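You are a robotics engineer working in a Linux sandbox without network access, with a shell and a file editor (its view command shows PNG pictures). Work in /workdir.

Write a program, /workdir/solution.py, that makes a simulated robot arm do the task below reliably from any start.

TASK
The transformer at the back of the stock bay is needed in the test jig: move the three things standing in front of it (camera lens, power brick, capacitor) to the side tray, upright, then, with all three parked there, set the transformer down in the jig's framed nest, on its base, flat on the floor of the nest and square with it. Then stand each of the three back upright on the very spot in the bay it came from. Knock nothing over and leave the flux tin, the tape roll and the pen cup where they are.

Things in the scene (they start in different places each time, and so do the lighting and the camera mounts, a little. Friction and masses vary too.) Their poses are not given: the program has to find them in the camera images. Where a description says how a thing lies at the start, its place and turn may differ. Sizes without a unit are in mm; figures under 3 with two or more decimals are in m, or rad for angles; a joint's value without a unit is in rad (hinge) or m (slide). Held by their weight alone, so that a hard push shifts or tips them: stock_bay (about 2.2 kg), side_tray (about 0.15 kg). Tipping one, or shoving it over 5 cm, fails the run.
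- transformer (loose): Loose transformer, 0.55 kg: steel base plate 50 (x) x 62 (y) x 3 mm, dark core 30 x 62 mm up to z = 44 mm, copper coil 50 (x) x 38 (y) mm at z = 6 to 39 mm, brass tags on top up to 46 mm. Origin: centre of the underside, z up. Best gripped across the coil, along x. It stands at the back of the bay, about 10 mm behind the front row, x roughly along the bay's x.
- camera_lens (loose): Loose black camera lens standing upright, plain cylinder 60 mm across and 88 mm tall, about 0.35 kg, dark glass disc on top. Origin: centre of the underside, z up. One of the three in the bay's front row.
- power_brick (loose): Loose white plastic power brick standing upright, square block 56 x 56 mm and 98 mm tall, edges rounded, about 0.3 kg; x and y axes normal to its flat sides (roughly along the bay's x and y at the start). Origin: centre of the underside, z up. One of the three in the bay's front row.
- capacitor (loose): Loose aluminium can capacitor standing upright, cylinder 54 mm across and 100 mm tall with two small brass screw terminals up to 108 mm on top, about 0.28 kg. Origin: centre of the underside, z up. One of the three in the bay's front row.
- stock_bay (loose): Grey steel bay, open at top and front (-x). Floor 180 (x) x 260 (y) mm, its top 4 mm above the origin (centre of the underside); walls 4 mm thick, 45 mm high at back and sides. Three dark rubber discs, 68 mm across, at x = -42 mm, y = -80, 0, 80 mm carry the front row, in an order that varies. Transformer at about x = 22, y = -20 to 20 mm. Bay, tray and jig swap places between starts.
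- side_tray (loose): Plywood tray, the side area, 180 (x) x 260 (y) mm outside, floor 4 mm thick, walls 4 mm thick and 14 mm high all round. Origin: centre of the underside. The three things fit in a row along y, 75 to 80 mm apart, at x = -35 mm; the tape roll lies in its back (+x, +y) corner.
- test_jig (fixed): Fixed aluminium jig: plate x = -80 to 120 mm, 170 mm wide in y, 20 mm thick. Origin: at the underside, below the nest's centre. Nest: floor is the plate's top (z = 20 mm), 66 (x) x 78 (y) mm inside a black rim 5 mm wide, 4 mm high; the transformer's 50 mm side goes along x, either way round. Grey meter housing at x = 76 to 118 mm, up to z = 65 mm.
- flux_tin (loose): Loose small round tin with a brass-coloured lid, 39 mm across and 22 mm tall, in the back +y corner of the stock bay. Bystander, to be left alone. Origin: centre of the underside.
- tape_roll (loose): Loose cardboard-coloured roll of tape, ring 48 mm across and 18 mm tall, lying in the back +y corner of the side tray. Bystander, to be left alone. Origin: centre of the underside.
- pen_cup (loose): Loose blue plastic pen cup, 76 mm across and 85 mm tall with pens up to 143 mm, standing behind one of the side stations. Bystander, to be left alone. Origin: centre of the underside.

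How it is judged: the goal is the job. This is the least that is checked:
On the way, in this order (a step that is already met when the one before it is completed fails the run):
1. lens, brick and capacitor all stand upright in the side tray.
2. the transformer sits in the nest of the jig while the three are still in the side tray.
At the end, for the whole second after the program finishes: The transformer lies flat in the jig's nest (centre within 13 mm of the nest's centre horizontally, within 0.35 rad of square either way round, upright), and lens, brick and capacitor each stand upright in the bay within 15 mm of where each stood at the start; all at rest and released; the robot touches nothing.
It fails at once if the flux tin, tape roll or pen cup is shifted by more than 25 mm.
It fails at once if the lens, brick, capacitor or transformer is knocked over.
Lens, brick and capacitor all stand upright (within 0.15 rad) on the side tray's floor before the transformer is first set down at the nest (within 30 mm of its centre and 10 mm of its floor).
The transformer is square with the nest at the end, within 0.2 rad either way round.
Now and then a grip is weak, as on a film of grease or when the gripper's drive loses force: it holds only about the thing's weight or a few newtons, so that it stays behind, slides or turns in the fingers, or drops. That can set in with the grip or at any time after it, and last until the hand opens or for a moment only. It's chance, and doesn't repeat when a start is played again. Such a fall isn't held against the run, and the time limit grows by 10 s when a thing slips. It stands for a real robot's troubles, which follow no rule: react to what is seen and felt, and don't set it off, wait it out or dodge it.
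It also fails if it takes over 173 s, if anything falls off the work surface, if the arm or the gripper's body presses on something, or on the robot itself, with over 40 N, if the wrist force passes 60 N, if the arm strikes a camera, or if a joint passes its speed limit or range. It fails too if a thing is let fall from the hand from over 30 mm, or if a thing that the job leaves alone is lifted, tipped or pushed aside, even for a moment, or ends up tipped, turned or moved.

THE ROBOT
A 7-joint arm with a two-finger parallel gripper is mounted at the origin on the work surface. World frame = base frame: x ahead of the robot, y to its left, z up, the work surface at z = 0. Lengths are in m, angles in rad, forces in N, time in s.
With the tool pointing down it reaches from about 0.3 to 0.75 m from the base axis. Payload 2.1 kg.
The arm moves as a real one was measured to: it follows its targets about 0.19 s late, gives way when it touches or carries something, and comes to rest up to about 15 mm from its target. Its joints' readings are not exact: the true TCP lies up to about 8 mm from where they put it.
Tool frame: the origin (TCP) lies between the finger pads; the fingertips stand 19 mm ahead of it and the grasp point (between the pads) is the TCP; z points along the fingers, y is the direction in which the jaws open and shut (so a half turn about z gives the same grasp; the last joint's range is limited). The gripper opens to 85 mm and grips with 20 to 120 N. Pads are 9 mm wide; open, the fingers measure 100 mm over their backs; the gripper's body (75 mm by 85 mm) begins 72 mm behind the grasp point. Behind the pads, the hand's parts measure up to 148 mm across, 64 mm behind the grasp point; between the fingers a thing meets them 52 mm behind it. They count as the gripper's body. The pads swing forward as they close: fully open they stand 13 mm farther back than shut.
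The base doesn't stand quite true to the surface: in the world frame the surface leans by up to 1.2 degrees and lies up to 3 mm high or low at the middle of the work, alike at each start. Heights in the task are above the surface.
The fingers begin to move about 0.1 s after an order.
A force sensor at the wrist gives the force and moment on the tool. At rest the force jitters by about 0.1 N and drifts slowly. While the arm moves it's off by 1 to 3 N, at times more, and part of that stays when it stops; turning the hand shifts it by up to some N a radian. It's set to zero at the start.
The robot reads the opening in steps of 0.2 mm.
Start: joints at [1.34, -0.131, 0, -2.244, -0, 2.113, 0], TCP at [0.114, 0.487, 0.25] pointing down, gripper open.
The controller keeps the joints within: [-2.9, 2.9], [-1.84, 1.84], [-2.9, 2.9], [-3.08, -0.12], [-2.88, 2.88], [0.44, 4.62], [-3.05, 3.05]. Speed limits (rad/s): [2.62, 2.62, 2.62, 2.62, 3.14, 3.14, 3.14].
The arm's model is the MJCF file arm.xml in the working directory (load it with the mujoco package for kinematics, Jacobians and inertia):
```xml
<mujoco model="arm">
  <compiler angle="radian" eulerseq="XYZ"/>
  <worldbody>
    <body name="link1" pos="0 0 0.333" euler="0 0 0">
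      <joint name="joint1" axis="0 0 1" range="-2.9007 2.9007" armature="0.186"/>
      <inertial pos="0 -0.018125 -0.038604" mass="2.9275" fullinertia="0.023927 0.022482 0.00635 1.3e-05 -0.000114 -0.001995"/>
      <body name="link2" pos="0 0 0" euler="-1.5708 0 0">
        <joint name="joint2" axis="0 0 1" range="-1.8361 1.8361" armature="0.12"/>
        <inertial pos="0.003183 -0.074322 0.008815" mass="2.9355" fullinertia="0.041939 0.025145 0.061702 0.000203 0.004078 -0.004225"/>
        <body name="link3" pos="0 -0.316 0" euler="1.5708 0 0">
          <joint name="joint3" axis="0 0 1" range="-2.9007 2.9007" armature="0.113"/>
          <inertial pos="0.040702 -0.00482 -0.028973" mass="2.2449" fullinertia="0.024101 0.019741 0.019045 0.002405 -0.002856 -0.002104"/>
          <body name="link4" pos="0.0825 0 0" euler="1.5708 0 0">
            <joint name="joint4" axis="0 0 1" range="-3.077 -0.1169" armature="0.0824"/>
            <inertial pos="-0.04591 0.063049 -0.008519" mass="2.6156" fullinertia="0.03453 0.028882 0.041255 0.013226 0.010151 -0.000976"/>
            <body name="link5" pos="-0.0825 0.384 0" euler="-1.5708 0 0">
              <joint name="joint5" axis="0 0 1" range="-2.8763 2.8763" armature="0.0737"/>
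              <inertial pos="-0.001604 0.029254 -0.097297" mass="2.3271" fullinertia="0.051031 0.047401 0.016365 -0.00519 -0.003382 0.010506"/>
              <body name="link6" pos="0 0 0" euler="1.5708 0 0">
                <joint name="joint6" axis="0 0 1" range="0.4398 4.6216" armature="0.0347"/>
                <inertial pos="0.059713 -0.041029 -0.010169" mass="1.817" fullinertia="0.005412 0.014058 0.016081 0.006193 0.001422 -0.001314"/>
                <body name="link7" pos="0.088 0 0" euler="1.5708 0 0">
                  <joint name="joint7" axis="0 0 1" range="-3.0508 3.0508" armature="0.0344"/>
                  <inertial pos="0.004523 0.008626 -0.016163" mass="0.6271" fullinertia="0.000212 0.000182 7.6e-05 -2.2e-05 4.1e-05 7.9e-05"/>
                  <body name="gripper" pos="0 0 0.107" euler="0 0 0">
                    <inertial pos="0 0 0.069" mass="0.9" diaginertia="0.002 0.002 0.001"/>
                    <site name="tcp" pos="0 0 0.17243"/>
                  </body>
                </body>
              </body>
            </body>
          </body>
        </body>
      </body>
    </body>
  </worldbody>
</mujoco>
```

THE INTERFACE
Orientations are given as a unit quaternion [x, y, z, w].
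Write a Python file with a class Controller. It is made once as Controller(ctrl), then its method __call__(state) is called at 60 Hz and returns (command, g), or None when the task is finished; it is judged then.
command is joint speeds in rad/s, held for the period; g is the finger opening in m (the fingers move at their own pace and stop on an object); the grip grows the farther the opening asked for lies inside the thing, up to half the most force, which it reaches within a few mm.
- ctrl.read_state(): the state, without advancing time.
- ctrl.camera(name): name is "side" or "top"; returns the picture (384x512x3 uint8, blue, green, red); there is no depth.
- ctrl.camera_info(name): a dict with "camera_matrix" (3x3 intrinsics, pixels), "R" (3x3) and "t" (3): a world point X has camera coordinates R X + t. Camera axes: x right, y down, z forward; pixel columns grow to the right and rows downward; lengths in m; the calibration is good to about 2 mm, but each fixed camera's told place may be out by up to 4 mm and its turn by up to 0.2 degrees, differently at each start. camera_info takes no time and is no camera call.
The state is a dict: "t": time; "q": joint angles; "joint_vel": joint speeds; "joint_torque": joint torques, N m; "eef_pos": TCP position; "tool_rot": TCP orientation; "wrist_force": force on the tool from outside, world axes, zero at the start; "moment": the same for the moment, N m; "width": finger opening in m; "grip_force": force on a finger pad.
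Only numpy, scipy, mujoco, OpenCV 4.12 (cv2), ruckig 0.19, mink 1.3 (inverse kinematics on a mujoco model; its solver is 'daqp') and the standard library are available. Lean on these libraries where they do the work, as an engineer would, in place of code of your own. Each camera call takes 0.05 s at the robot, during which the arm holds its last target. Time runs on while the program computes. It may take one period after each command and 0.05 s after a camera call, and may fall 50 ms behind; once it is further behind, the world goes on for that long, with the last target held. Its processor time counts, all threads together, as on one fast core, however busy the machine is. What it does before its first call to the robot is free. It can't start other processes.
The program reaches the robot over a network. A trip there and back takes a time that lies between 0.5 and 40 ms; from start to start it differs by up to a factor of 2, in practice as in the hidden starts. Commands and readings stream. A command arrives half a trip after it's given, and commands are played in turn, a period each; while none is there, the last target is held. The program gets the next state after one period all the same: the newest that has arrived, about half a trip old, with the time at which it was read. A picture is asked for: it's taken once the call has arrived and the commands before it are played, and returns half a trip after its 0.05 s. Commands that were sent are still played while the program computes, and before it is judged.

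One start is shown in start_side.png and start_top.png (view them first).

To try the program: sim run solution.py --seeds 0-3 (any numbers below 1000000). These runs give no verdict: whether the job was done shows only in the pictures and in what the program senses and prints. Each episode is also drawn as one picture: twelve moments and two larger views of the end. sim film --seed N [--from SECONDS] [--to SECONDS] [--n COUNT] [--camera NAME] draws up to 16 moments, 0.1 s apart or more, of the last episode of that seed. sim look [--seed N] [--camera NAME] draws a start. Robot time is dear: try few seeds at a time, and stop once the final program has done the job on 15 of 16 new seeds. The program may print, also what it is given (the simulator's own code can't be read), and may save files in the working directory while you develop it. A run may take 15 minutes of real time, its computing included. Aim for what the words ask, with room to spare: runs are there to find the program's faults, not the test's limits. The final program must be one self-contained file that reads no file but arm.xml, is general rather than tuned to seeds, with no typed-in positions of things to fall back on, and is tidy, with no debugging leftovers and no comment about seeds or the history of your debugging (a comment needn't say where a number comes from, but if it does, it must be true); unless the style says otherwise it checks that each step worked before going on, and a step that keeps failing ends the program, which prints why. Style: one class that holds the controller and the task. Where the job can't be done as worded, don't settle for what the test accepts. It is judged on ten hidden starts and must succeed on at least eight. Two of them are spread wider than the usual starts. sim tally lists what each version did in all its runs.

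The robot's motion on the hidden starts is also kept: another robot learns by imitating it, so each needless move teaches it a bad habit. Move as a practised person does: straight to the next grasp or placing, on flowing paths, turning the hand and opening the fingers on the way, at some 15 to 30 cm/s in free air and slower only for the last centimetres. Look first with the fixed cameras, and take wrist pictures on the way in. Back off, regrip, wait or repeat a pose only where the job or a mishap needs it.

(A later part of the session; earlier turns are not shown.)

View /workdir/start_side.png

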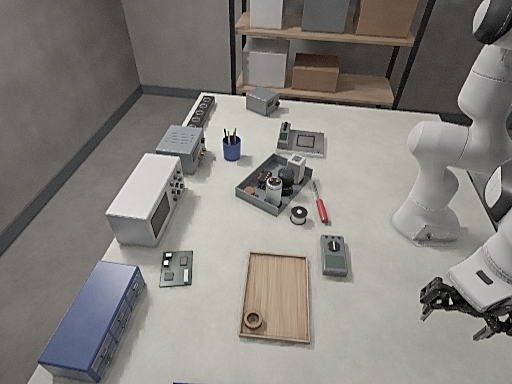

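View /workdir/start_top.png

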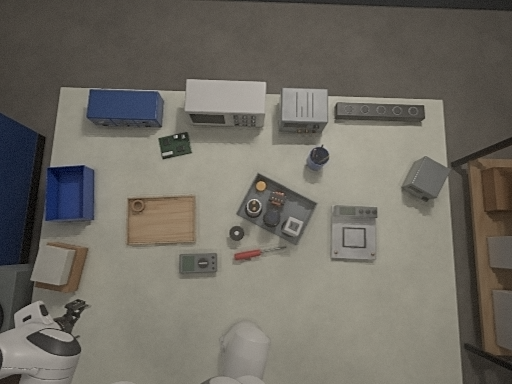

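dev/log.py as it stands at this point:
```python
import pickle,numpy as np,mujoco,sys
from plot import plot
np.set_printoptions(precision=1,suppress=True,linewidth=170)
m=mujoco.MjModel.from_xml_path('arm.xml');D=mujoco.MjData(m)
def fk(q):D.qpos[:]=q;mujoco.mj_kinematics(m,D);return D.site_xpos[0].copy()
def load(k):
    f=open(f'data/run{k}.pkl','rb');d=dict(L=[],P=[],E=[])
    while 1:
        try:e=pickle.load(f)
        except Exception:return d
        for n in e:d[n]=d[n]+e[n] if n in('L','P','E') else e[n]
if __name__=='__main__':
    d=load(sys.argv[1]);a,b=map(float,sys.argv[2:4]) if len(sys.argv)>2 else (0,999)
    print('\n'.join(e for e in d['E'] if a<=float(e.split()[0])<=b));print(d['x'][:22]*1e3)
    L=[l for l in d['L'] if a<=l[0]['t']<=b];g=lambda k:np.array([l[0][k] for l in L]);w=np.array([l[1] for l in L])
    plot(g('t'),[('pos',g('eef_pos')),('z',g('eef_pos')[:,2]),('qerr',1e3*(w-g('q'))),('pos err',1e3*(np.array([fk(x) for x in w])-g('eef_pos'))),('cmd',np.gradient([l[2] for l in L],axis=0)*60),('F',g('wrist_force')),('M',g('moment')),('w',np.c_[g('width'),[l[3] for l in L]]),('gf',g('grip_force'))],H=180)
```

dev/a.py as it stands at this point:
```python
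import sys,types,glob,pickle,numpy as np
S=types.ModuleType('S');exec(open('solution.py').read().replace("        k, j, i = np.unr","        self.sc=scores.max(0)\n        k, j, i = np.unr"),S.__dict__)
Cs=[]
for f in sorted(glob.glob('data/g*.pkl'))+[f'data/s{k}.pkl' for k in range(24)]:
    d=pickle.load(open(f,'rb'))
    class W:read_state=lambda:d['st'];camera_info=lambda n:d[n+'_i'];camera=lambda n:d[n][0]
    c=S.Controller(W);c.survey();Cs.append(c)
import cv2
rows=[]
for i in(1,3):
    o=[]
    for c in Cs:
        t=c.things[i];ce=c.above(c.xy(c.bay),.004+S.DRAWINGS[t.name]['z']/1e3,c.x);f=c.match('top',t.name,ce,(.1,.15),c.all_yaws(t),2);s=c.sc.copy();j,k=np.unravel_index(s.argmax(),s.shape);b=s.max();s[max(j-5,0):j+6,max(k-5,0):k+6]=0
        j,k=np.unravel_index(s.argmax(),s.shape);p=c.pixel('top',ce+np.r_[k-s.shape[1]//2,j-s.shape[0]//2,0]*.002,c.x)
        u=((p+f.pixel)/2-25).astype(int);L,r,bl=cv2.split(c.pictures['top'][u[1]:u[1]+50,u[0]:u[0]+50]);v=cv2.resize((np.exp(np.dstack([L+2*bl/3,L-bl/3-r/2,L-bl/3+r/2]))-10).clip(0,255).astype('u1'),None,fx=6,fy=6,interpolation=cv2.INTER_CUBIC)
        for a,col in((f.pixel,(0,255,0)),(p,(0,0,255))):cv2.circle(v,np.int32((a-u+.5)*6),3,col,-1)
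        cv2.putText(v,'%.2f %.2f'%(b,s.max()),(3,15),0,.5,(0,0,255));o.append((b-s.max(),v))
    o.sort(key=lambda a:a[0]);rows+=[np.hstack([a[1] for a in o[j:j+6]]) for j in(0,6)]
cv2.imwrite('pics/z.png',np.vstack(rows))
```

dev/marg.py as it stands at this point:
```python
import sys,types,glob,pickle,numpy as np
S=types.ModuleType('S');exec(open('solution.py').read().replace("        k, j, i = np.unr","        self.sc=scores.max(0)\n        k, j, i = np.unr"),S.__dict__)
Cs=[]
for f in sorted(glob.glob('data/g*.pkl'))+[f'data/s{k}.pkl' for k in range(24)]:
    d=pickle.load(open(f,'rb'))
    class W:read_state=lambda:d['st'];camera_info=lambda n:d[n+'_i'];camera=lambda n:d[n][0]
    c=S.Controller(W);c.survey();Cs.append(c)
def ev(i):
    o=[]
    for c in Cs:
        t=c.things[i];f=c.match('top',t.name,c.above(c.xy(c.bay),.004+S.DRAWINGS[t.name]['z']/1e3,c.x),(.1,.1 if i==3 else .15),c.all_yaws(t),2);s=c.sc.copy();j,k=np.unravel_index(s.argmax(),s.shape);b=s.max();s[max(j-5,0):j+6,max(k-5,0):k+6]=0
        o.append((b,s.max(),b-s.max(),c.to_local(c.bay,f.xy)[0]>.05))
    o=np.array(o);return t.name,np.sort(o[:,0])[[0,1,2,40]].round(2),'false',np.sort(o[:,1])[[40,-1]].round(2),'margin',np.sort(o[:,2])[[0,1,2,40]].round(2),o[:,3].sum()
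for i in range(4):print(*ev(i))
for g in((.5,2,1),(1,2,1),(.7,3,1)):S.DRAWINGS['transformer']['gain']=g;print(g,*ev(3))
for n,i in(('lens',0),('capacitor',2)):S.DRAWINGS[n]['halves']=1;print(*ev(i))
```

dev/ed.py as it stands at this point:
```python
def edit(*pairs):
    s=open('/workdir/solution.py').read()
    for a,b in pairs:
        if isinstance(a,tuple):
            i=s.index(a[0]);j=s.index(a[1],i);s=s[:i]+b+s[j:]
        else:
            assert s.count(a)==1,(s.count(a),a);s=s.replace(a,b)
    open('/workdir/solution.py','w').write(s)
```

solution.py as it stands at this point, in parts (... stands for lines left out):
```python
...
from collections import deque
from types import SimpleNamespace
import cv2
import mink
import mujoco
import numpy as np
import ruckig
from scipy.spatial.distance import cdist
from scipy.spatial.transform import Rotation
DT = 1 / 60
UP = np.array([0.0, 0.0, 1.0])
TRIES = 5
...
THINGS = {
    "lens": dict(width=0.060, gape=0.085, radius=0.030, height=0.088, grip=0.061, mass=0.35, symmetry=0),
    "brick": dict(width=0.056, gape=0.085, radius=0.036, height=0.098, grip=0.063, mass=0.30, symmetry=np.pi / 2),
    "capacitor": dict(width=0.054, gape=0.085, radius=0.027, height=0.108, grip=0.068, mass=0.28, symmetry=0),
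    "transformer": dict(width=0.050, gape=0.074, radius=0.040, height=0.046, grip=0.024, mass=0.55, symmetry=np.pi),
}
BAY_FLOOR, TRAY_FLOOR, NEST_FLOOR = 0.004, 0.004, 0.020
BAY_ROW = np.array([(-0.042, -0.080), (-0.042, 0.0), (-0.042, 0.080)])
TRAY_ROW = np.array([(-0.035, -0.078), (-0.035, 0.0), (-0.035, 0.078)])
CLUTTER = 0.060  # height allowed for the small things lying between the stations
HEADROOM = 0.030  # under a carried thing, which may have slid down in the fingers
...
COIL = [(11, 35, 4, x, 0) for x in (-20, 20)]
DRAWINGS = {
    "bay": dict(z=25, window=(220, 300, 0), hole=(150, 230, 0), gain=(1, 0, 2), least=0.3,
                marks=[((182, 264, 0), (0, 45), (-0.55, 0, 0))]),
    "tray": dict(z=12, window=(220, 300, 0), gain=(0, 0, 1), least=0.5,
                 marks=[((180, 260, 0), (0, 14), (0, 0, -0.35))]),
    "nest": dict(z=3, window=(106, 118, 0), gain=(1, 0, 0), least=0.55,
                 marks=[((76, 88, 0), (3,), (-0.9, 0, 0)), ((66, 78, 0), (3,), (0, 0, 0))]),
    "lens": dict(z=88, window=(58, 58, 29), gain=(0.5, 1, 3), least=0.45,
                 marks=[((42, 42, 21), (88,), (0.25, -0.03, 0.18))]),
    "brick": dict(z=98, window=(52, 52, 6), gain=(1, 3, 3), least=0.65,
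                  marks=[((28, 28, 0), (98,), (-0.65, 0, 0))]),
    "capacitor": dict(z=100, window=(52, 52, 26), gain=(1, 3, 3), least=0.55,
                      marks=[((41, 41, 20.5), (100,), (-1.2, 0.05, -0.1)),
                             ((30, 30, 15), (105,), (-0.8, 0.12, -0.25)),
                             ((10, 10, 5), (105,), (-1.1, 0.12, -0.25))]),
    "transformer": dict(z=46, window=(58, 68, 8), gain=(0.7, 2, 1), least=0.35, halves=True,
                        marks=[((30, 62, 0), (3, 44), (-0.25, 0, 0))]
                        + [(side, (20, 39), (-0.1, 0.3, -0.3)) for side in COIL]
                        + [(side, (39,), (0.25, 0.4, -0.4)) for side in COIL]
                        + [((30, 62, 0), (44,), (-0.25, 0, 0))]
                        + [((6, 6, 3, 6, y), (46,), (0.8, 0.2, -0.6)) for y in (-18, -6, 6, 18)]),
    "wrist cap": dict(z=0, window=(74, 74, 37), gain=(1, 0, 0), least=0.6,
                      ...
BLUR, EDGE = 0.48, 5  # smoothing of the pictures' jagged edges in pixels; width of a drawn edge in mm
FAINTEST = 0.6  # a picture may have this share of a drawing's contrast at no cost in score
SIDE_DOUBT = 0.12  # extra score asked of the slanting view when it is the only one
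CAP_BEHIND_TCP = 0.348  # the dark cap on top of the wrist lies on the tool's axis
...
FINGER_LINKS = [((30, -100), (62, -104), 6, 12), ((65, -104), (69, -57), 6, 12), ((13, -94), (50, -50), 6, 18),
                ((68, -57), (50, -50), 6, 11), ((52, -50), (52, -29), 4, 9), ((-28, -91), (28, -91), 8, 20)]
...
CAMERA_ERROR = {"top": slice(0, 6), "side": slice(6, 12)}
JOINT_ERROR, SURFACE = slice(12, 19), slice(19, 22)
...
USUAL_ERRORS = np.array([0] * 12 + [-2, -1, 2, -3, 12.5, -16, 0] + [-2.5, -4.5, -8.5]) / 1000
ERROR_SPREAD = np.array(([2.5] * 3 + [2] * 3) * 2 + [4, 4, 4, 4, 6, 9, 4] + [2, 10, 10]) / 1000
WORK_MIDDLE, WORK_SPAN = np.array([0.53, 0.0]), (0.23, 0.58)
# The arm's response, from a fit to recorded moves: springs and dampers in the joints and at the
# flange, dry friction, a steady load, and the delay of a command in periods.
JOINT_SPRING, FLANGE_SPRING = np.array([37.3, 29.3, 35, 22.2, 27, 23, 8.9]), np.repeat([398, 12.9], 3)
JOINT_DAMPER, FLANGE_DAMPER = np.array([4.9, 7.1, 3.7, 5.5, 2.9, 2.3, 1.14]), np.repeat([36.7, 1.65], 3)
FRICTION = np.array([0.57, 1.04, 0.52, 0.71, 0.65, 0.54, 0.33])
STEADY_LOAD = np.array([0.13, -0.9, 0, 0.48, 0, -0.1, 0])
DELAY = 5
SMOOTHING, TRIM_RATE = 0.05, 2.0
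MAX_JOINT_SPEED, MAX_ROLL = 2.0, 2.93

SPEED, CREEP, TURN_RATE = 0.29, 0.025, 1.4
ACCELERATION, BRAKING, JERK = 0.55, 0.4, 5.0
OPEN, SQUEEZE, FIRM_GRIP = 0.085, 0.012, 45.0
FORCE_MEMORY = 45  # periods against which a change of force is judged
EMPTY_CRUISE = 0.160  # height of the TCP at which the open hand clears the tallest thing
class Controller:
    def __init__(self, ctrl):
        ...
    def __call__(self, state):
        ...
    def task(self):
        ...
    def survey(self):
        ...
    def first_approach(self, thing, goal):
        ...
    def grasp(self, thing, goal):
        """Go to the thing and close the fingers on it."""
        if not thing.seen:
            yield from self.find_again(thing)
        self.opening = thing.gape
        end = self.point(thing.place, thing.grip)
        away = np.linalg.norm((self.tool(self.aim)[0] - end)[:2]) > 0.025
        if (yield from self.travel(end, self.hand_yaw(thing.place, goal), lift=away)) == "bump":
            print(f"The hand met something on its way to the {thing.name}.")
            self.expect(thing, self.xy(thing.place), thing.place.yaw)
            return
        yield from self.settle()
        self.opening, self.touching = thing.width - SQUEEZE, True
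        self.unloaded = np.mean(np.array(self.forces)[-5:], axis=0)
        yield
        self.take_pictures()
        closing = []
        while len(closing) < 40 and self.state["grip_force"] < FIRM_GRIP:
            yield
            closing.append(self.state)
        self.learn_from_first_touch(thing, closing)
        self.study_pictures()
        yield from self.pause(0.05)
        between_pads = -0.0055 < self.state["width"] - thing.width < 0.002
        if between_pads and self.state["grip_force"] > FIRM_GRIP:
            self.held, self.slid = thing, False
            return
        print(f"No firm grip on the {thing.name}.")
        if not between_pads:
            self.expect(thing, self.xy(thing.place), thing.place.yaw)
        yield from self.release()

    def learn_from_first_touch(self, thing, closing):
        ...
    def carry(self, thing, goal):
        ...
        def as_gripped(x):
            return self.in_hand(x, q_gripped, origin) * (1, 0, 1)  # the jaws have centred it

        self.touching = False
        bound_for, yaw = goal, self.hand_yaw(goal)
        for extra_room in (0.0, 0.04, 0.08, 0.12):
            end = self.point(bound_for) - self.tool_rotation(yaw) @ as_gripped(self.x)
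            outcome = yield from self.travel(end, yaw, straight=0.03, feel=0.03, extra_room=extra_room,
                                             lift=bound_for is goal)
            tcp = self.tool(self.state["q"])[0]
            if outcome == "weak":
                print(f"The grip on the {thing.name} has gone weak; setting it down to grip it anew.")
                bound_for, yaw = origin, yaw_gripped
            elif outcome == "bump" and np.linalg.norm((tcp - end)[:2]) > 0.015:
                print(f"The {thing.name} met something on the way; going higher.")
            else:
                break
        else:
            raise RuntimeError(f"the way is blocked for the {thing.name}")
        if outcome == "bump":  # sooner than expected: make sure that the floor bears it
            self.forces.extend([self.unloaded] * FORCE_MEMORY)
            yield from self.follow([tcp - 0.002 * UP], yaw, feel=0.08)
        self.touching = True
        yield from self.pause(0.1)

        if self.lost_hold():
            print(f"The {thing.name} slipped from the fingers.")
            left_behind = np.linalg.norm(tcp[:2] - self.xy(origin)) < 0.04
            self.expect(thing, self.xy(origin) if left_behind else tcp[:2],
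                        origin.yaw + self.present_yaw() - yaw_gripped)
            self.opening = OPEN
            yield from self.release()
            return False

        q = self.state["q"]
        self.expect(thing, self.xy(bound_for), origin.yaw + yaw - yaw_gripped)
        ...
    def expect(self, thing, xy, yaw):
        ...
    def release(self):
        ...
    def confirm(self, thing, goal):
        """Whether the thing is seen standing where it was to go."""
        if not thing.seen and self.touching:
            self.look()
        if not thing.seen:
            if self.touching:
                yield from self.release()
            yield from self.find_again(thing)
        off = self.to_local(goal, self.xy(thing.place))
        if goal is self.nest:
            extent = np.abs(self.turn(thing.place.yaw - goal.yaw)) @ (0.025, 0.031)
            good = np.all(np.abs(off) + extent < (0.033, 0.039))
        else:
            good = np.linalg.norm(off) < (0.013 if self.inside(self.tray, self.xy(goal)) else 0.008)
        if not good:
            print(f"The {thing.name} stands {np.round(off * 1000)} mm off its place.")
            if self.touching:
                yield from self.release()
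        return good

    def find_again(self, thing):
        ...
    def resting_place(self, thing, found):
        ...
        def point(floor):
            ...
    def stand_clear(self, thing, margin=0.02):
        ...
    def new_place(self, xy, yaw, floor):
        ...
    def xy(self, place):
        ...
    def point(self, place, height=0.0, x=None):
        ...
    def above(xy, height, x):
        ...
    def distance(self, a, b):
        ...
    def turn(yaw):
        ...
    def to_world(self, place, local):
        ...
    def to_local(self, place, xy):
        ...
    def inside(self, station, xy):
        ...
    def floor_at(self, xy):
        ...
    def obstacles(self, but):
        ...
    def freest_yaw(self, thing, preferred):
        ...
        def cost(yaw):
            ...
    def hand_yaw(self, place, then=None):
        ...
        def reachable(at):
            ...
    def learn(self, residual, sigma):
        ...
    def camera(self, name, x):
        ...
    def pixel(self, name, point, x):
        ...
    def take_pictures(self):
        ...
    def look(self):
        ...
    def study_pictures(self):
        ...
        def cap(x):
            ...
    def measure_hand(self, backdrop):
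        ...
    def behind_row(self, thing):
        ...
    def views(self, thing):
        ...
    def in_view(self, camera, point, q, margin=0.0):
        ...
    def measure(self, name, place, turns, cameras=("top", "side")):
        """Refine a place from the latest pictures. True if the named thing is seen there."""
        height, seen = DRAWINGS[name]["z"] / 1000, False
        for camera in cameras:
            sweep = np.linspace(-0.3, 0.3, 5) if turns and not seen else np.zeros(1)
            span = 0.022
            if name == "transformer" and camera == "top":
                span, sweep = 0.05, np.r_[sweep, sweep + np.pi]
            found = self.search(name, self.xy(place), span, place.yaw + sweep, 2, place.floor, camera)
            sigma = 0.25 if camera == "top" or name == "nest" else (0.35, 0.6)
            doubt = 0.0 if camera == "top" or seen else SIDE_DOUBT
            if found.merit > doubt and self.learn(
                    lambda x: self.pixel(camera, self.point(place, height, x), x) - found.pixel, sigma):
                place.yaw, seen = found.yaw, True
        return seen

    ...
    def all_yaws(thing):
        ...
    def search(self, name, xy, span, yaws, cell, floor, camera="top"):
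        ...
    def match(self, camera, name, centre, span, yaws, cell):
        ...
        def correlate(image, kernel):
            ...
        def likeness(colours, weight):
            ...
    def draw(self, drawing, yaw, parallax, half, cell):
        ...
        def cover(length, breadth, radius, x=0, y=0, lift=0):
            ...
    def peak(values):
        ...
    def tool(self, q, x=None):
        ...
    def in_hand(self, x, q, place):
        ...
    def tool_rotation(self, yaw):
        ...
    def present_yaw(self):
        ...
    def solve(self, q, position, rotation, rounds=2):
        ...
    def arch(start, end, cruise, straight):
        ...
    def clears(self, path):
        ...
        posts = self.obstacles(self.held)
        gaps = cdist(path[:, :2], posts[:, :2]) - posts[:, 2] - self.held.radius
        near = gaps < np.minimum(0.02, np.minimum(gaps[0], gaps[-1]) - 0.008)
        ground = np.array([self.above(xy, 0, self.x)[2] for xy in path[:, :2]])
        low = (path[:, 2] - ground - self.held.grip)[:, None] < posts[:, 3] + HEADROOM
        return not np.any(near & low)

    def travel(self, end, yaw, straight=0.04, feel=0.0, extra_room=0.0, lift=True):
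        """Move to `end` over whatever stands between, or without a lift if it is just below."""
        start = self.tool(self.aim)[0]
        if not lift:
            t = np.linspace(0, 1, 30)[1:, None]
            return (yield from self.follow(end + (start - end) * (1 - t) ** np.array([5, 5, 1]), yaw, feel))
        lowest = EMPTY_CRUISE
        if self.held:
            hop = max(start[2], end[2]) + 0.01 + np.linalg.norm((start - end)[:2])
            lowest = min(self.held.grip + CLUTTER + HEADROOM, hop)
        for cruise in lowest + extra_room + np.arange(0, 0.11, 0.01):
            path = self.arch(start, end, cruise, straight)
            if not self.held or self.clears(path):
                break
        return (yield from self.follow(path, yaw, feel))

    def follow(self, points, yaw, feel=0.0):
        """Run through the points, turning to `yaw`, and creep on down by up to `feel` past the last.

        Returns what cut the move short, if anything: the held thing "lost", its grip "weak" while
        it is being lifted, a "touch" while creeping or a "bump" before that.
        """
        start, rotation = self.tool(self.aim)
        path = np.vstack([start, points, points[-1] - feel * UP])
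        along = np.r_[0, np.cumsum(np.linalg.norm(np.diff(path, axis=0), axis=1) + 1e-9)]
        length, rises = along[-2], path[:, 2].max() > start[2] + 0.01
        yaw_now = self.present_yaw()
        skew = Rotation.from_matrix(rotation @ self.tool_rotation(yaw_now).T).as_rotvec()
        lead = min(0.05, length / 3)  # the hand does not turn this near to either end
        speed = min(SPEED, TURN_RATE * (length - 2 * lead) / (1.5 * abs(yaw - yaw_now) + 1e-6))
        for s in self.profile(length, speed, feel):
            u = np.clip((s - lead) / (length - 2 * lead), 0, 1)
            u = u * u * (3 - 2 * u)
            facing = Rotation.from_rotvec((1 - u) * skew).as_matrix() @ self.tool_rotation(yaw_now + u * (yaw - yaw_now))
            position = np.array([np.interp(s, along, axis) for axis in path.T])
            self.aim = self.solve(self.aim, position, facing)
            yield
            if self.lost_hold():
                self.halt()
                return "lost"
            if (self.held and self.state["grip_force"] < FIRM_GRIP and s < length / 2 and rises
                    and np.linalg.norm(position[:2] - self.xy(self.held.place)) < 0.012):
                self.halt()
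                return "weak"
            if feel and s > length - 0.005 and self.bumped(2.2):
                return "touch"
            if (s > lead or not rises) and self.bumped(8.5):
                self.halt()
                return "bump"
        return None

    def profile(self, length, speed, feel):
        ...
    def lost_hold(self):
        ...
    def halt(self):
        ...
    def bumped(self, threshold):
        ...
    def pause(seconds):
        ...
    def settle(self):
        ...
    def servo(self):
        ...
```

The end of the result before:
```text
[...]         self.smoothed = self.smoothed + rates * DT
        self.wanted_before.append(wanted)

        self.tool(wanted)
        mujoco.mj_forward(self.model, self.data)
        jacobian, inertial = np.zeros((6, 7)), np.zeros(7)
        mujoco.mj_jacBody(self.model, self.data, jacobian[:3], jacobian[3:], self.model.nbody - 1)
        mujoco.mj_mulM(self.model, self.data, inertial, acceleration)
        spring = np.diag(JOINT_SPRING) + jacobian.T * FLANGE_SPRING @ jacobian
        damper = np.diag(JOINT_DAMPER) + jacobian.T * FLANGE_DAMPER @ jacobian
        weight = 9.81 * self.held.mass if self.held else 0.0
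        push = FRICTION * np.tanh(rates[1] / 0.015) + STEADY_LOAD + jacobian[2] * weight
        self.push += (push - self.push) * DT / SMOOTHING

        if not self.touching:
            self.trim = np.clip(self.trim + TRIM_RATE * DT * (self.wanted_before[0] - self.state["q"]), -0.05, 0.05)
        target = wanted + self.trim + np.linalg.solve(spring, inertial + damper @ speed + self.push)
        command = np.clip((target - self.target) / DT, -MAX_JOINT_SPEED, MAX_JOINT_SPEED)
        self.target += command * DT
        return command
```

```bash
cd /workdir; cat > dev/a.py <<'E'
import sys;sys.path.insert(0,'.')
from log import *
import solution as S
Cs=[]
for k in (1,2,3,4,5,6,11,14,15,16,21,23,34,35,101,126,133,145):
    d=load(k);t=float([e for e in d['E'] if 'CONFIRM transformer' in e][0].split()[0]);P={p[1]:p[2] for p in d['P'] if p[0]<t}
    class W:read_state=lambda:d['L'][0][0];camera_info=lambda n:d['cams'][n];camera=lambda n:P[n]
    c=S.Controller(W);c.x=d['x'];c.take_pictures();Cs.append(c)
for win in((58,68,8),(54,62,14),(54,60,24)):
    S.DRAWINGS['transformer']['window']=win
    for cam in('top','side'):print(win,cam,np.int32([100*(.35+c.search('transformer',c.x[26:28],.01,c.all_yaws(c.things[3]),2,.02,cam).merit) for c in Cs]))
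for k in(133,145):print(np.array([l[0]['q'][6] for l in load(k)['L']])[::60])
E
python dev/a.py; sed -i '/^for i in range(4)/,$d' dev/marg.py; echo "for g in((58,68,8),(54,62,14),(54,60,24)):S.DRAWINGS['transformer']['window']=g;print(g,*ev(3))" >> dev/marg.py; python dev/marg.py; python dev/log.py 133 16 32 >/dev/null
```

View /workdir/pics/z.png

```text
(58, 68, 8) top [72 65 68 69 61 68 67 66 74 72 74 68 68 73 70 65 70 65]
(58, 68, 8) side [59 31 53 38 61 63 71 57 56 53 70 43 63 63 63 67 24 27]
(54, 62, 14) top [75 67 71 75 65 72 74 70 77 77 77 71 72 78 76 67 74 72]
(54, 62, 14) side [65 32 54 42 68 73 76 59 65 59 75 44 70 69 66 74 26 33]
(54, 60, 24) top [77 68 73 79 68 74 77 74 79 80 77 72 75 80 79 69 75 75]
(54, 60, 24) side [68 34 56 45 72 78 80 61 70 63 78 45 77 73 69 77 27 37]
[ 0.  -0.4 -1.4 -1.5 -1.5 -1.6 -1.7 -1.7 -1.6 -1.3 -1.3 -1.5 -1.6 -1.6 -1.4 -1.2 -1.2 -1.3 -1.5 -1.5 -1.4 -1.4 -1.4 -1.6 -2.  -2.4 -2.4 -2.2 -1.6 -1.5 -1.4 -1.3 -1.2
 -1.2 -1.4 -1.6 -1.6 -1.4 -1.3 -1.3 -1.5 -1.7 -1.7 -1.6 -1.4 -1.4 -1.5]
[ 0.  -0.4 -1.3 -1.3 -1.3 -1.6 -2.  -2.  -1.8 -1.3 -1.1 -1.2 -1.6 -1.8 -1.8 -1.4 -1.  -1.  -1.1 -1.6 -1.7 -1.6 -1.2 -1.2 -1.2 -1.5 -2.  -2.3 -2.3 -2.2 -1.8 -1.7 -1.5
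 -1.1 -1.  -1.  -1.4 -1.8 -1.8 -1.5 -1.1 -1.1 -1.3 -1.7 -1.9 -1.9 -1.5 -1.3 -1.3 -1.3]
(58, 68, 8) transformer [0.4  0.42 0.44 0.69] false [0.44 0.51] margin [0.06 0.07 0.07 0.23] 0.0
(54, 62, 14) transformer [0.42 0.44 0.48 0.7 ] false [0.46 0.54] margin [0.04 0.08 0.09 0.23] 0.0
(54, 60, 24) transformer [0.44 0.49 0.51 0.71] false [0.48 0.6 ] margin [0.03 0.11 0.12 0.22] 0.0
```

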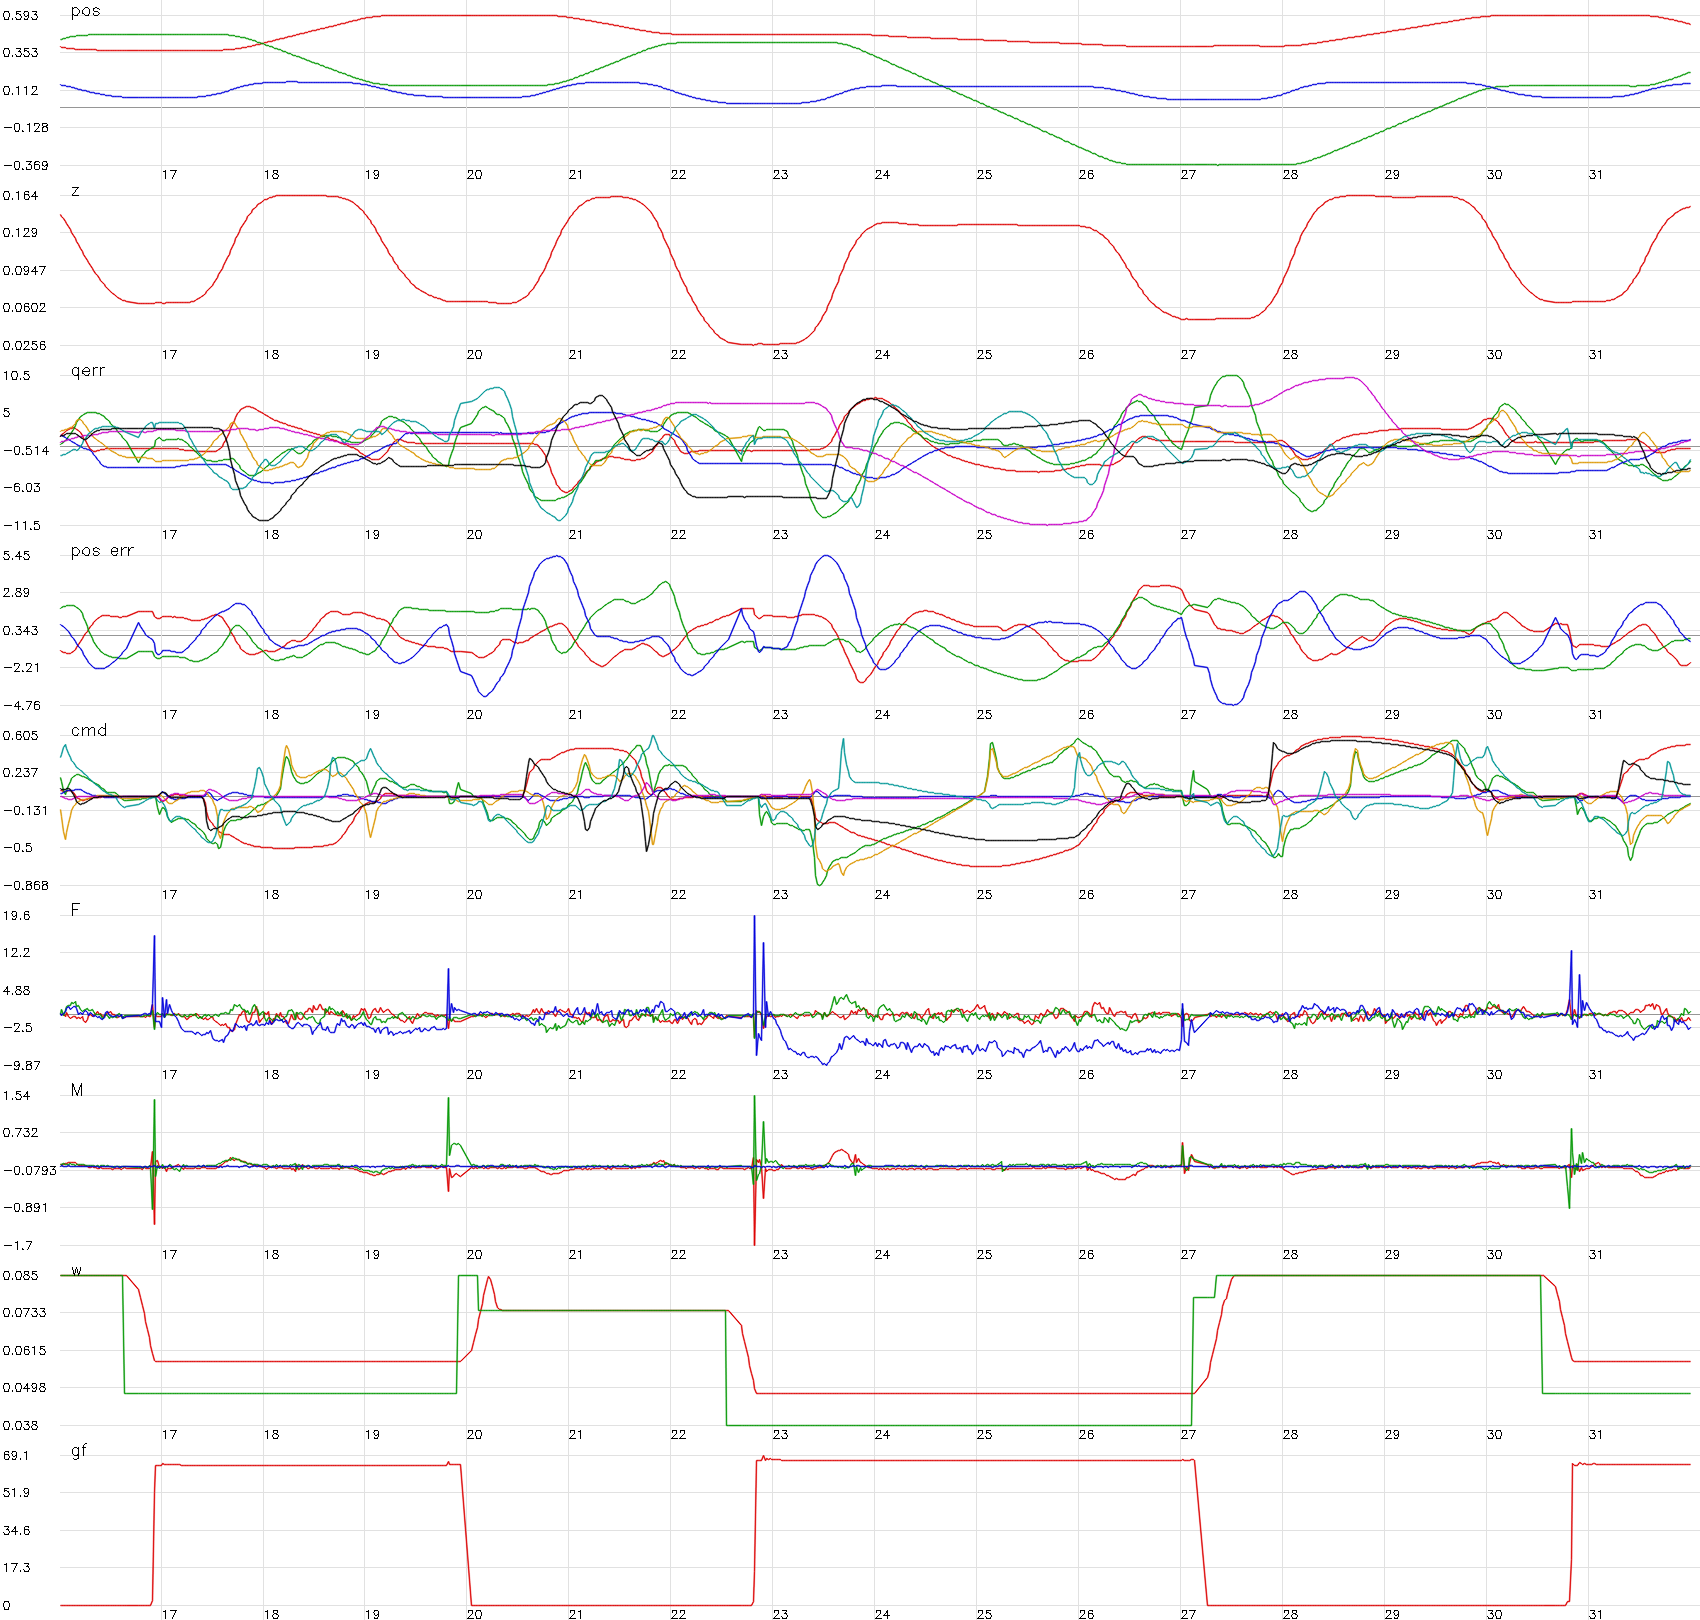

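```bash
cd /workdir/dev; python - <<'E'
from ed import edit
edit(("window=(58, 68, 8)","window=(56, 64, 12)"),
("        self.opening = thing.gape\n","        self.opening = max(self.opening, thing.gape)\n"),
("self.hand_yaw(thing.place, goal), lift=away))","self.hand_yaw(thing.place, goal), lift=away, gape=thing.gape))"),
("extra_room=0.0, lift=True):","extra_room=0.0, lift=True, gape=None):"),
("self.follow(path, yaw, feel))","self.follow(path, yaw, feel, gape))"),
("def follow(self, points, yaw, feel=0.0):","def follow(self, points, yaw, feel=0.0, gape=None):"),
("""        Returns what cut the move short, if anything: the held thing "lost", its grip "weak" while
        it is being lifted, a "touch" while creeping or a "bump" before that.""",
"""        Halfway, the fingers are set to `gape`. Returns what cut the move short, if anything: the held
        thing "lost", its grip "weak" while it is being lifted, a "touch" while creeping or a "bump"."""),
("""            facing = Rotation.from_rotvec((1 - u) * skew).as_matrix() @ self.tool_rotation(yaw_now + u * (yaw - yaw_now))
""","""            facing = self.tool_rotation(yaw_now + u * (yaw - yaw_now))
"""),
("""position, facing)
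""","""position, Rotation.from_rotvec((1 - u) * skew).as_matrix() @ facing)
            if gape and s > length / 2:
                self.opening = gape
"""),
("""else SIDE_DOUBT
""","""else SIDE_DOUBT
            if camera == "top" and np.linalg.norm(found.xy - self.xy(place)) < 0.006:
                doubt = -0.08  # a faint match just where it was expected is no accident
"""),
("""            self.opening = OPEN
            yield from self.release()
""","""            self.opening = OPEN
            yield from self.release()
            for other in self.things:
                if other is not thing and not left_behind and self.distance(other.place, thing.place) < 0.15:
                    self.expect(other, self.xy(other.place), other.place.yaw)  # it may have been jostled
"""),
("""        if not good:
            print(f"The {thing.name} stands {np.round(off * 1000)} mm off its place.")
            if self.touching:
                yield from self.release()
""","""        print(f"The {thing.name} stands {1000 * np.linalg.norm(off):.0f} mm from its place"
              f"{'.' if good else ' and must be set again.'}")
        if not good and self.touching:
            yield from self.release()
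"""),
("SMOOTHING, TRIM_RATE = 0.05, 2.0\nMAX_JOINT_SPEED, MAX_ROLL = 2.0, 2.93","SMOOTHING = 0.05  # time constant of each of the three stages that smooth the aim\nTRIM_RATE = 2.0  # integral gain on the joints' tracking error\nMAX_JOINT_SPEED, MAX_ROLL = 2.0, 2.93"),
)
E
cd ..; sed -n 185,420p solution.py; awk 'length>120' solution.py; sim run solution.py --seeds 5000-5007 > dev/f1.txt; cat > dev/brief.sh <<'E'
sed -E 's/\(forces smoothed.*limit\)//; s/ +The (\w+) stands ([0-9]+) mm from its place\./\1=\2/; /printed:/d; /drawn/d' $1 | tr '\n' ' ' | sed 's/seed /\nseed /g; s/  */ /g'
E
bash dev/brief.sh dev/f1.txt
```

```text

        span = np.abs(self.turn(self.bay.yaw)) @ (0.085, 0.145)
        *row, transformer = self.things
        found = self.search(transformer.name, self.xy(self.bay), 0.1, self.all_yaws(transformer), 2, BAY_FLOOR)
        transformer.place = self.new_place(found.xy, found.yaw, BAY_FLOOR)  # measured once the row is gone
        for thing in row:
            # Glare or a look-alike can mislead one camera: take the find that both see best.
            finds = [self.search(thing.name, self.xy(self.bay), span, self.all_yaws(thing), 2, BAY_FLOOR, camera)
                     for camera in self.cameras]
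            found = max(finds, key=lambda f: sum(
                self.search(thing.name, f.xy, 0.018, [f.yaw], 2, BAY_FLOOR, camera).merit for camera in self.cameras))
            thing.place = self.new_place(found.xy, found.yaw, BAY_FLOOR)
            thing.seen = self.measure(thing.name, thing.place, thing.symmetry)
            if not thing.seen:
                raise RuntimeError(f"cannot find the {thing.name} in the bay")

        # Shadows blur the bay's outline; the row on its discs tells its place better.
        local = sorted((self.to_local(self.bay, self.xy(thing.place)) for thing in row), key=lambda p: p[1])
        self.x[self.bay.index] = self.to_world(self.bay, np.median(local - BAY_ROW, axis=0))
        for thing in row:
            thing.place.yaw = self.freest_yaw(thing, self.bay.yaw)

    def first_approach(self, thing, goal):
        """Go to just above the first thing, and see where the hand truly is before it goes in."""
        backdrop = self.pictures["side"]
        hover = self.point(thing.place, thing.height + 0.03)
        yield from self.travel(hover, self.hand_yaw(thing.place, goal), straight=0.0)
        yield from self.pause(0.15)
        self.look()
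        self.measure_hand(backdrop)

    def grasp(self, thing, goal):
        """Go to the thing and close the fingers on it."""
        if not thing.seen:
            yield from self.find_again(thing)
        self.opening = max(self.opening, thing.gape)
        end = self.point(thing.place, thing.grip)
        away = np.linalg.norm((self.tool(self.aim)[0] - end)[:2]) > 0.025
        if (yield from self.travel(end, self.hand_yaw(thing.place, goal), lift=away, gape=thing.gape)) == "bump":
            print(f"The hand met something on its way to the {thing.name}.")
            self.expect(thing, self.xy(thing.place), thing.place.yaw)
            return
        yield from self.settle()
        self.opening, self.touching = thing.width - SQUEEZE, True
        self.unloaded = np.mean(np.array(self.forces)[-5:], axis=0)
        yield
        self.take_pictures()
        closing = []
        while len(closing) < 40 and self.state["grip_force"] < FIRM_GRIP:
            yield
            closing.append(self.state)
        self.learn_from_first_touch(thing, closing)
        self.study_pictures()
        yield from self.pause(0.05)
        between_pads = -0.0055 < self.state["width"] - thing.width < 0.002
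        if between_pads and self.state["grip_force"] > FIRM_GRIP:
            self.held, self.slid = thing, False
            return
        print(f"No firm grip on the {thing.name}.")
        if not between_pads:
            self.expect(thing, self.xy(thing.place), thing.place.yaw)
        yield from self.release()

    def learn_from_first_touch(self, thing, closing):
        """The opening at which one pad met the thing tells how far off centre the hand was."""
        for before, at in zip(closing, closing[1:]):
            if at["grip_force"] > 0.2:
                off = max(0.0, ((before["width"] + at["width"]) / 2 - thing.width) / 2)
                shove = (at["wrist_force"] - self.unloaded) @ self.tool(before["q"])[1][:, 1]
                if before["grip_force"] <= 0.2 and (off < 0.002 or abs(shove) > 1.0):
                    off = 0.0 if off < 0.002 else np.copysign(off, shove)
                    self.learn(lambda x: self.in_hand(x, before["q"], thing.place)[1:2] - off, 0.0015)
                return

    def carry(self, thing, goal):
        """Take the gripped thing to its goal, set it down by feel and let go. True if it got there."""
        origin, q_gripped, yaw_gripped = thing.place, self.state["q"], self.present_yaw()

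        def as_gripped(x):
            return self.in_hand(x, q_gripped, origin) * (1, 0, 1)  # the jaws have centred it

        self.touching = False
        bound_for, yaw = goal, self.hand_yaw(goal)
        for extra_room in (0.0, 0.04, 0.08, 0.12):
            end = self.point(bound_for) - self.tool_rotation(yaw) @ as_gripped(self.x)
            outcome = yield from self.travel(end, yaw, straight=0.03, feel=0.03, extra_room=extra_room,
                                             lift=bound_for is goal)
            tcp = self.tool(self.state["q"])[0]
            if outcome == "weak":
                print(f"The grip on the {thing.name} has gone weak; setting it down to grip it anew.")
                bound_for, yaw = origin, yaw_gripped
            elif outcome == "bump" and np.linalg.norm((tcp - end)[:2]) > 0.015:
                print(f"The {thing.name} met something on the way; going higher.")
            else:
                break
        else:
            raise RuntimeError(f"the way is blocked for the {thing.name}")
        if outcome == "bump":  # sooner than expected: make sure that the floor bears it
            self.forces.extend([self.unloaded] * FORCE_MEMORY)
            yield from self.follow([tcp - 0.002 * UP], yaw, feel=0.08)
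        self.touching = True
        yield from self.pause(0.1)

        if self.lost_hold():
            print(f"The {thing.name} slipped from the fingers.")
            left_behind = np.linalg.norm(tcp[:2] - self.xy(origin)) < 0.04
            self.expect(thing, self.xy(origin) if left_behind else tcp[:2],
                        origin.yaw + self.present_yaw() - yaw_gripped)
            self.opening = OPEN
            yield from self.release()
            for other in self.things:
                if other is not thing and not left_behind and self.distance(other.place, thing.place) < 0.15:
                    self.expect(other, self.xy(other.place), other.place.yaw)  # it may have been jostled
            return False

        q = self.state["q"]
        self.expect(thing, self.xy(bound_for), origin.yaw + yaw - yaw_gripped)
        thing.seen = bound_for is origin
        # Unless it has slid in the fingers, the thing stands just where the hand has put it.
        self.learn(lambda x: self.in_hand(x, q, thing.place) - as_gripped(x),
                   (0.005, 0.001, 0.02) if self.slid else (0.002, 0.001, 0.0015))
        yield from self.release()
        return bound_for is goal

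    def expect(self, thing, xy, yaw):
        """Note that the thing should now be near xy, and has yet to be seen there."""
        thing.place, thing.seen = self.new_place(xy, yaw, self.floor_at(xy)), False

    def release(self):
        """Open the fingers, and look round while they move."""
        self.opening, self.held = min(OPEN, max(self.opening, self.state["width"] + 0.03)), None
        yield
        self.look()
        for _ in range(60):
            if self.state["width"] > self.opening - 0.015:
                self.touching = False
                self.forces.extend([self.state["wrist_force"]] * FORCE_MEMORY)
                return
            yield
        raise RuntimeError("the fingers do not open")

    def confirm(self, thing, goal):
        """Whether the thing is seen standing where it was to go."""
        if not thing.seen and self.touching:
            self.look()
        if not thing.seen:
            if self.touching:
                yield from self.release()
            yield from self.find_again(thing)
        off = self.to_local(goal, self.xy(thing.place))
        if goal is self.nest:
            extent = np.abs(self.turn(thing.place.yaw - goal.yaw)) @ (0.025, 0.031)
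            good = np.all(np.abs(off) + extent < (0.033, 0.039))
        else:
            good = np.linalg.norm(off) < (0.013 if self.inside(self.tray, self.xy(goal)) else 0.008)
        print(f"The {thing.name} stands {1000 * np.linalg.norm(off):.0f} mm from its place"
              f"{'.' if good else ' and must be set again.'}")
        if not good and self.touching:
            yield from self.release()
        return good

    def find_again(self, thing):
        """Take the arm out of the way and look for the thing: first where it should be, then all round."""
        yield from self.stand_clear(thing)
        self.look()
        for span, margin in ((0.05, None), (0.15, 0.12), (0.3, 0.22)):
            if thing.seen:
                break
            if margin:
                yield from self.stand_clear(thing, margin)
                self.take_pictures()
            xy = self.xy(thing.place)
            found = self.search(thing.name, xy, span, self.all_yaws(thing), 2, thing.place.floor)
            if found.merit > (0.1 if margin else 0.0):
                thing.place = self.resting_place(thing, found)
                thing.seen = self.measure(thing.name, thing.place, thing.symmetry, self.views(thing))
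        if not thing.seen:
            raise RuntimeError(f"the {thing.name} is nowhere to be seen standing upright")
        thing.place.yaw = self.freest_yaw(thing, thing.place.yaw)

    def resting_place(self, thing, found):
        """Where a thing found from above stands; the side view tells if it has landed on top of something."""
        eye, top = self.camera("top", self.x)[1], DRAWINGS[thing.name]["z"] / 1000
        sight = self.above(found.xy, thing.place.floor + top, self.x) - eye

        def point(floor):
            return eye + sight * (1 + (floor - thing.place.floor) / sight[2])

        floors = self.floor_at(found.xy) + np.arange(0, CLUTTER, 0.01)
        merits = [self.match("side", thing.name, point(floor), 0.007, [found.yaw], 1).merit for floor in floors]
        floor = floors[np.argmax(merits) if max(merits) > max(merits[0], 0) + 0.08 else 0]
        return self.new_place(point(floor)[:2], found.yaw, floor)

    def stand_clear(self, thing, margin=0.02):
        """Withdraw by the shortest swing that lets the top camera see the thing."""
        start, yaw = self.tool(self.aim)[0], self.present_yaw()
        bearing, reach = np.arctan2(start[1], start[0]), min(np.linalg.norm(start[:2]), 0.58)
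        for swing in sorted(np.arange(-0.9, 1.31, 0.05) - bearing, key=abs):
            end = np.r_[self.turn(bearing + swing) @ (reach, 0), max(start[2], EMPTY_CRUISE + 0.03)]
            q = self.solve(self.aim, end, self.tool_rotation(yaw + swing), rounds=4)
            if self.in_view("top", self.point(thing.place, thing.height), q, margin):
                break
        yield from self.travel(end, yaw + swing, extra_room=0.03)
        yield from self.pause(0.15)

    # ------------------------------------------------------------------ places

    def new_place(self, xy, yaw, floor):
        """Add a place to the filter. Its floor is a height above the surface."""
        n = len(self.x)
        self.x, self.cov = np.r_[self.x, xy], np.pad(self.cov, (0, 2))
        self.cov[n:, n:] = np.eye(2) * 0.03**2
        return SimpleNamespace(index=slice(n, n + 2), yaw=yaw, floor=floor)

    def xy(self, place):
        return self.x[place.index].copy()

    def point(self, place, height=0.0, x=None):
        """World position of the point `height` above a place."""
        x = self.x if x is None else x
        return self.above(x[place.index], place.floor + height, x)

    @staticmethod
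    def above(xy, height, x):
        level, slope = x[SURFACE][0], x[SURFACE][1:]
        return np.r_[xy - height * slope, level + slope @ (xy - WORK_MIDDLE) + height]

    def distance(self, a, b):
        return np.linalg.norm(self.xy(a) - self.xy(b))

    @staticmethod
    def turn(yaw):
        return np.array([[np.cos(yaw), -np.sin(yaw)], [np.sin(yaw), np.cos(yaw)]])

    def to_world(self, place, local):
        return self.xy(place) + np.asarray(local) @ self.turn(place.yaw).T

seed 5000: ran (50.83 s, 0.55 s of it while the program computed) peaks : {'wrist_N': 9.08, 'joint_speed': 0.28} brick=2 capacitor=2 lens=1 transformer=1 lens=1 capacitor=2 brick=1 Done: the transformer is in the nest and the front row is back. 
seed 5001: ran (61.08 s, 0.51 s of it while the program computed) peaks : {'wrist_N': 9.74, 'joint_speed': 0.46} brick=4 capacitor=3 lens=3 transformer=1 lens=2 capacitor=2 brick=2 Done: the transformer is in the nest and the front row is back. 
seed 5002: ran (50.17 s, 0.53 s of it while the program computed) peaks : {'wrist_N': 11.31, 'joint_speed': 0.36} lens=1 capacitor=2 brick=1 transformer=2 brick=2 capacitor=2 lens=2 Done: the transformer is in the nest and the front row is back. 
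seed 5003: ran (51.14 s, 0.53 s of it while the program computed) peaks : {'wrist_N': 8.06, 'joint_speed': 0.31} brick=2 capacitor=1 lens=3 transformer=2 lens=1 capacitor=2 brick=1 Done: the transformer is in the nest and the front row is back. 
seed 5004: ran (46.0 s, 0.53 s of it while the program computed) peaks : {'wrist_N': 10.76, 'joint_speed': 0.27} lens=1 brick=1 capacitor=1 transformer=3 capacitor=1 brick=1 lens=2 Done: the transformer is in the nest and the front row is back. 
seed 5005: ran (48.54 s, 0.49 s of it while the program computed) peaks : {'wrist_N': 9.58, 'joint_speed': 0.24} capacitor=2 brick=1 lens=1 transformer=2 lens=2 brick=1 capacitor=2 Done: the transformer is in the nest and the front row is back. 
seed 5006: ran (60.26 s, 0.54 s of it while the program computed) peaks : {'wrist_N': 8.0, 'joint_speed': 0.31} capacitor=6 brick=1 lens=2 transformer=2 lens=3 brick=1 capacitor=2 Done: the transformer is in the nest and the front row is back. 
seed 5007: ran (52.08 s, 0.53 s of it while the program computed) peaks : {'wrist_N': 8.82, 'joint_speed': 0.37} capacitor=1 lens=3 brick=2 transformer=2 brick=2 lens=2 capacitor=2 Done: the transformer is in the nest and the front row is back. 8 run
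```

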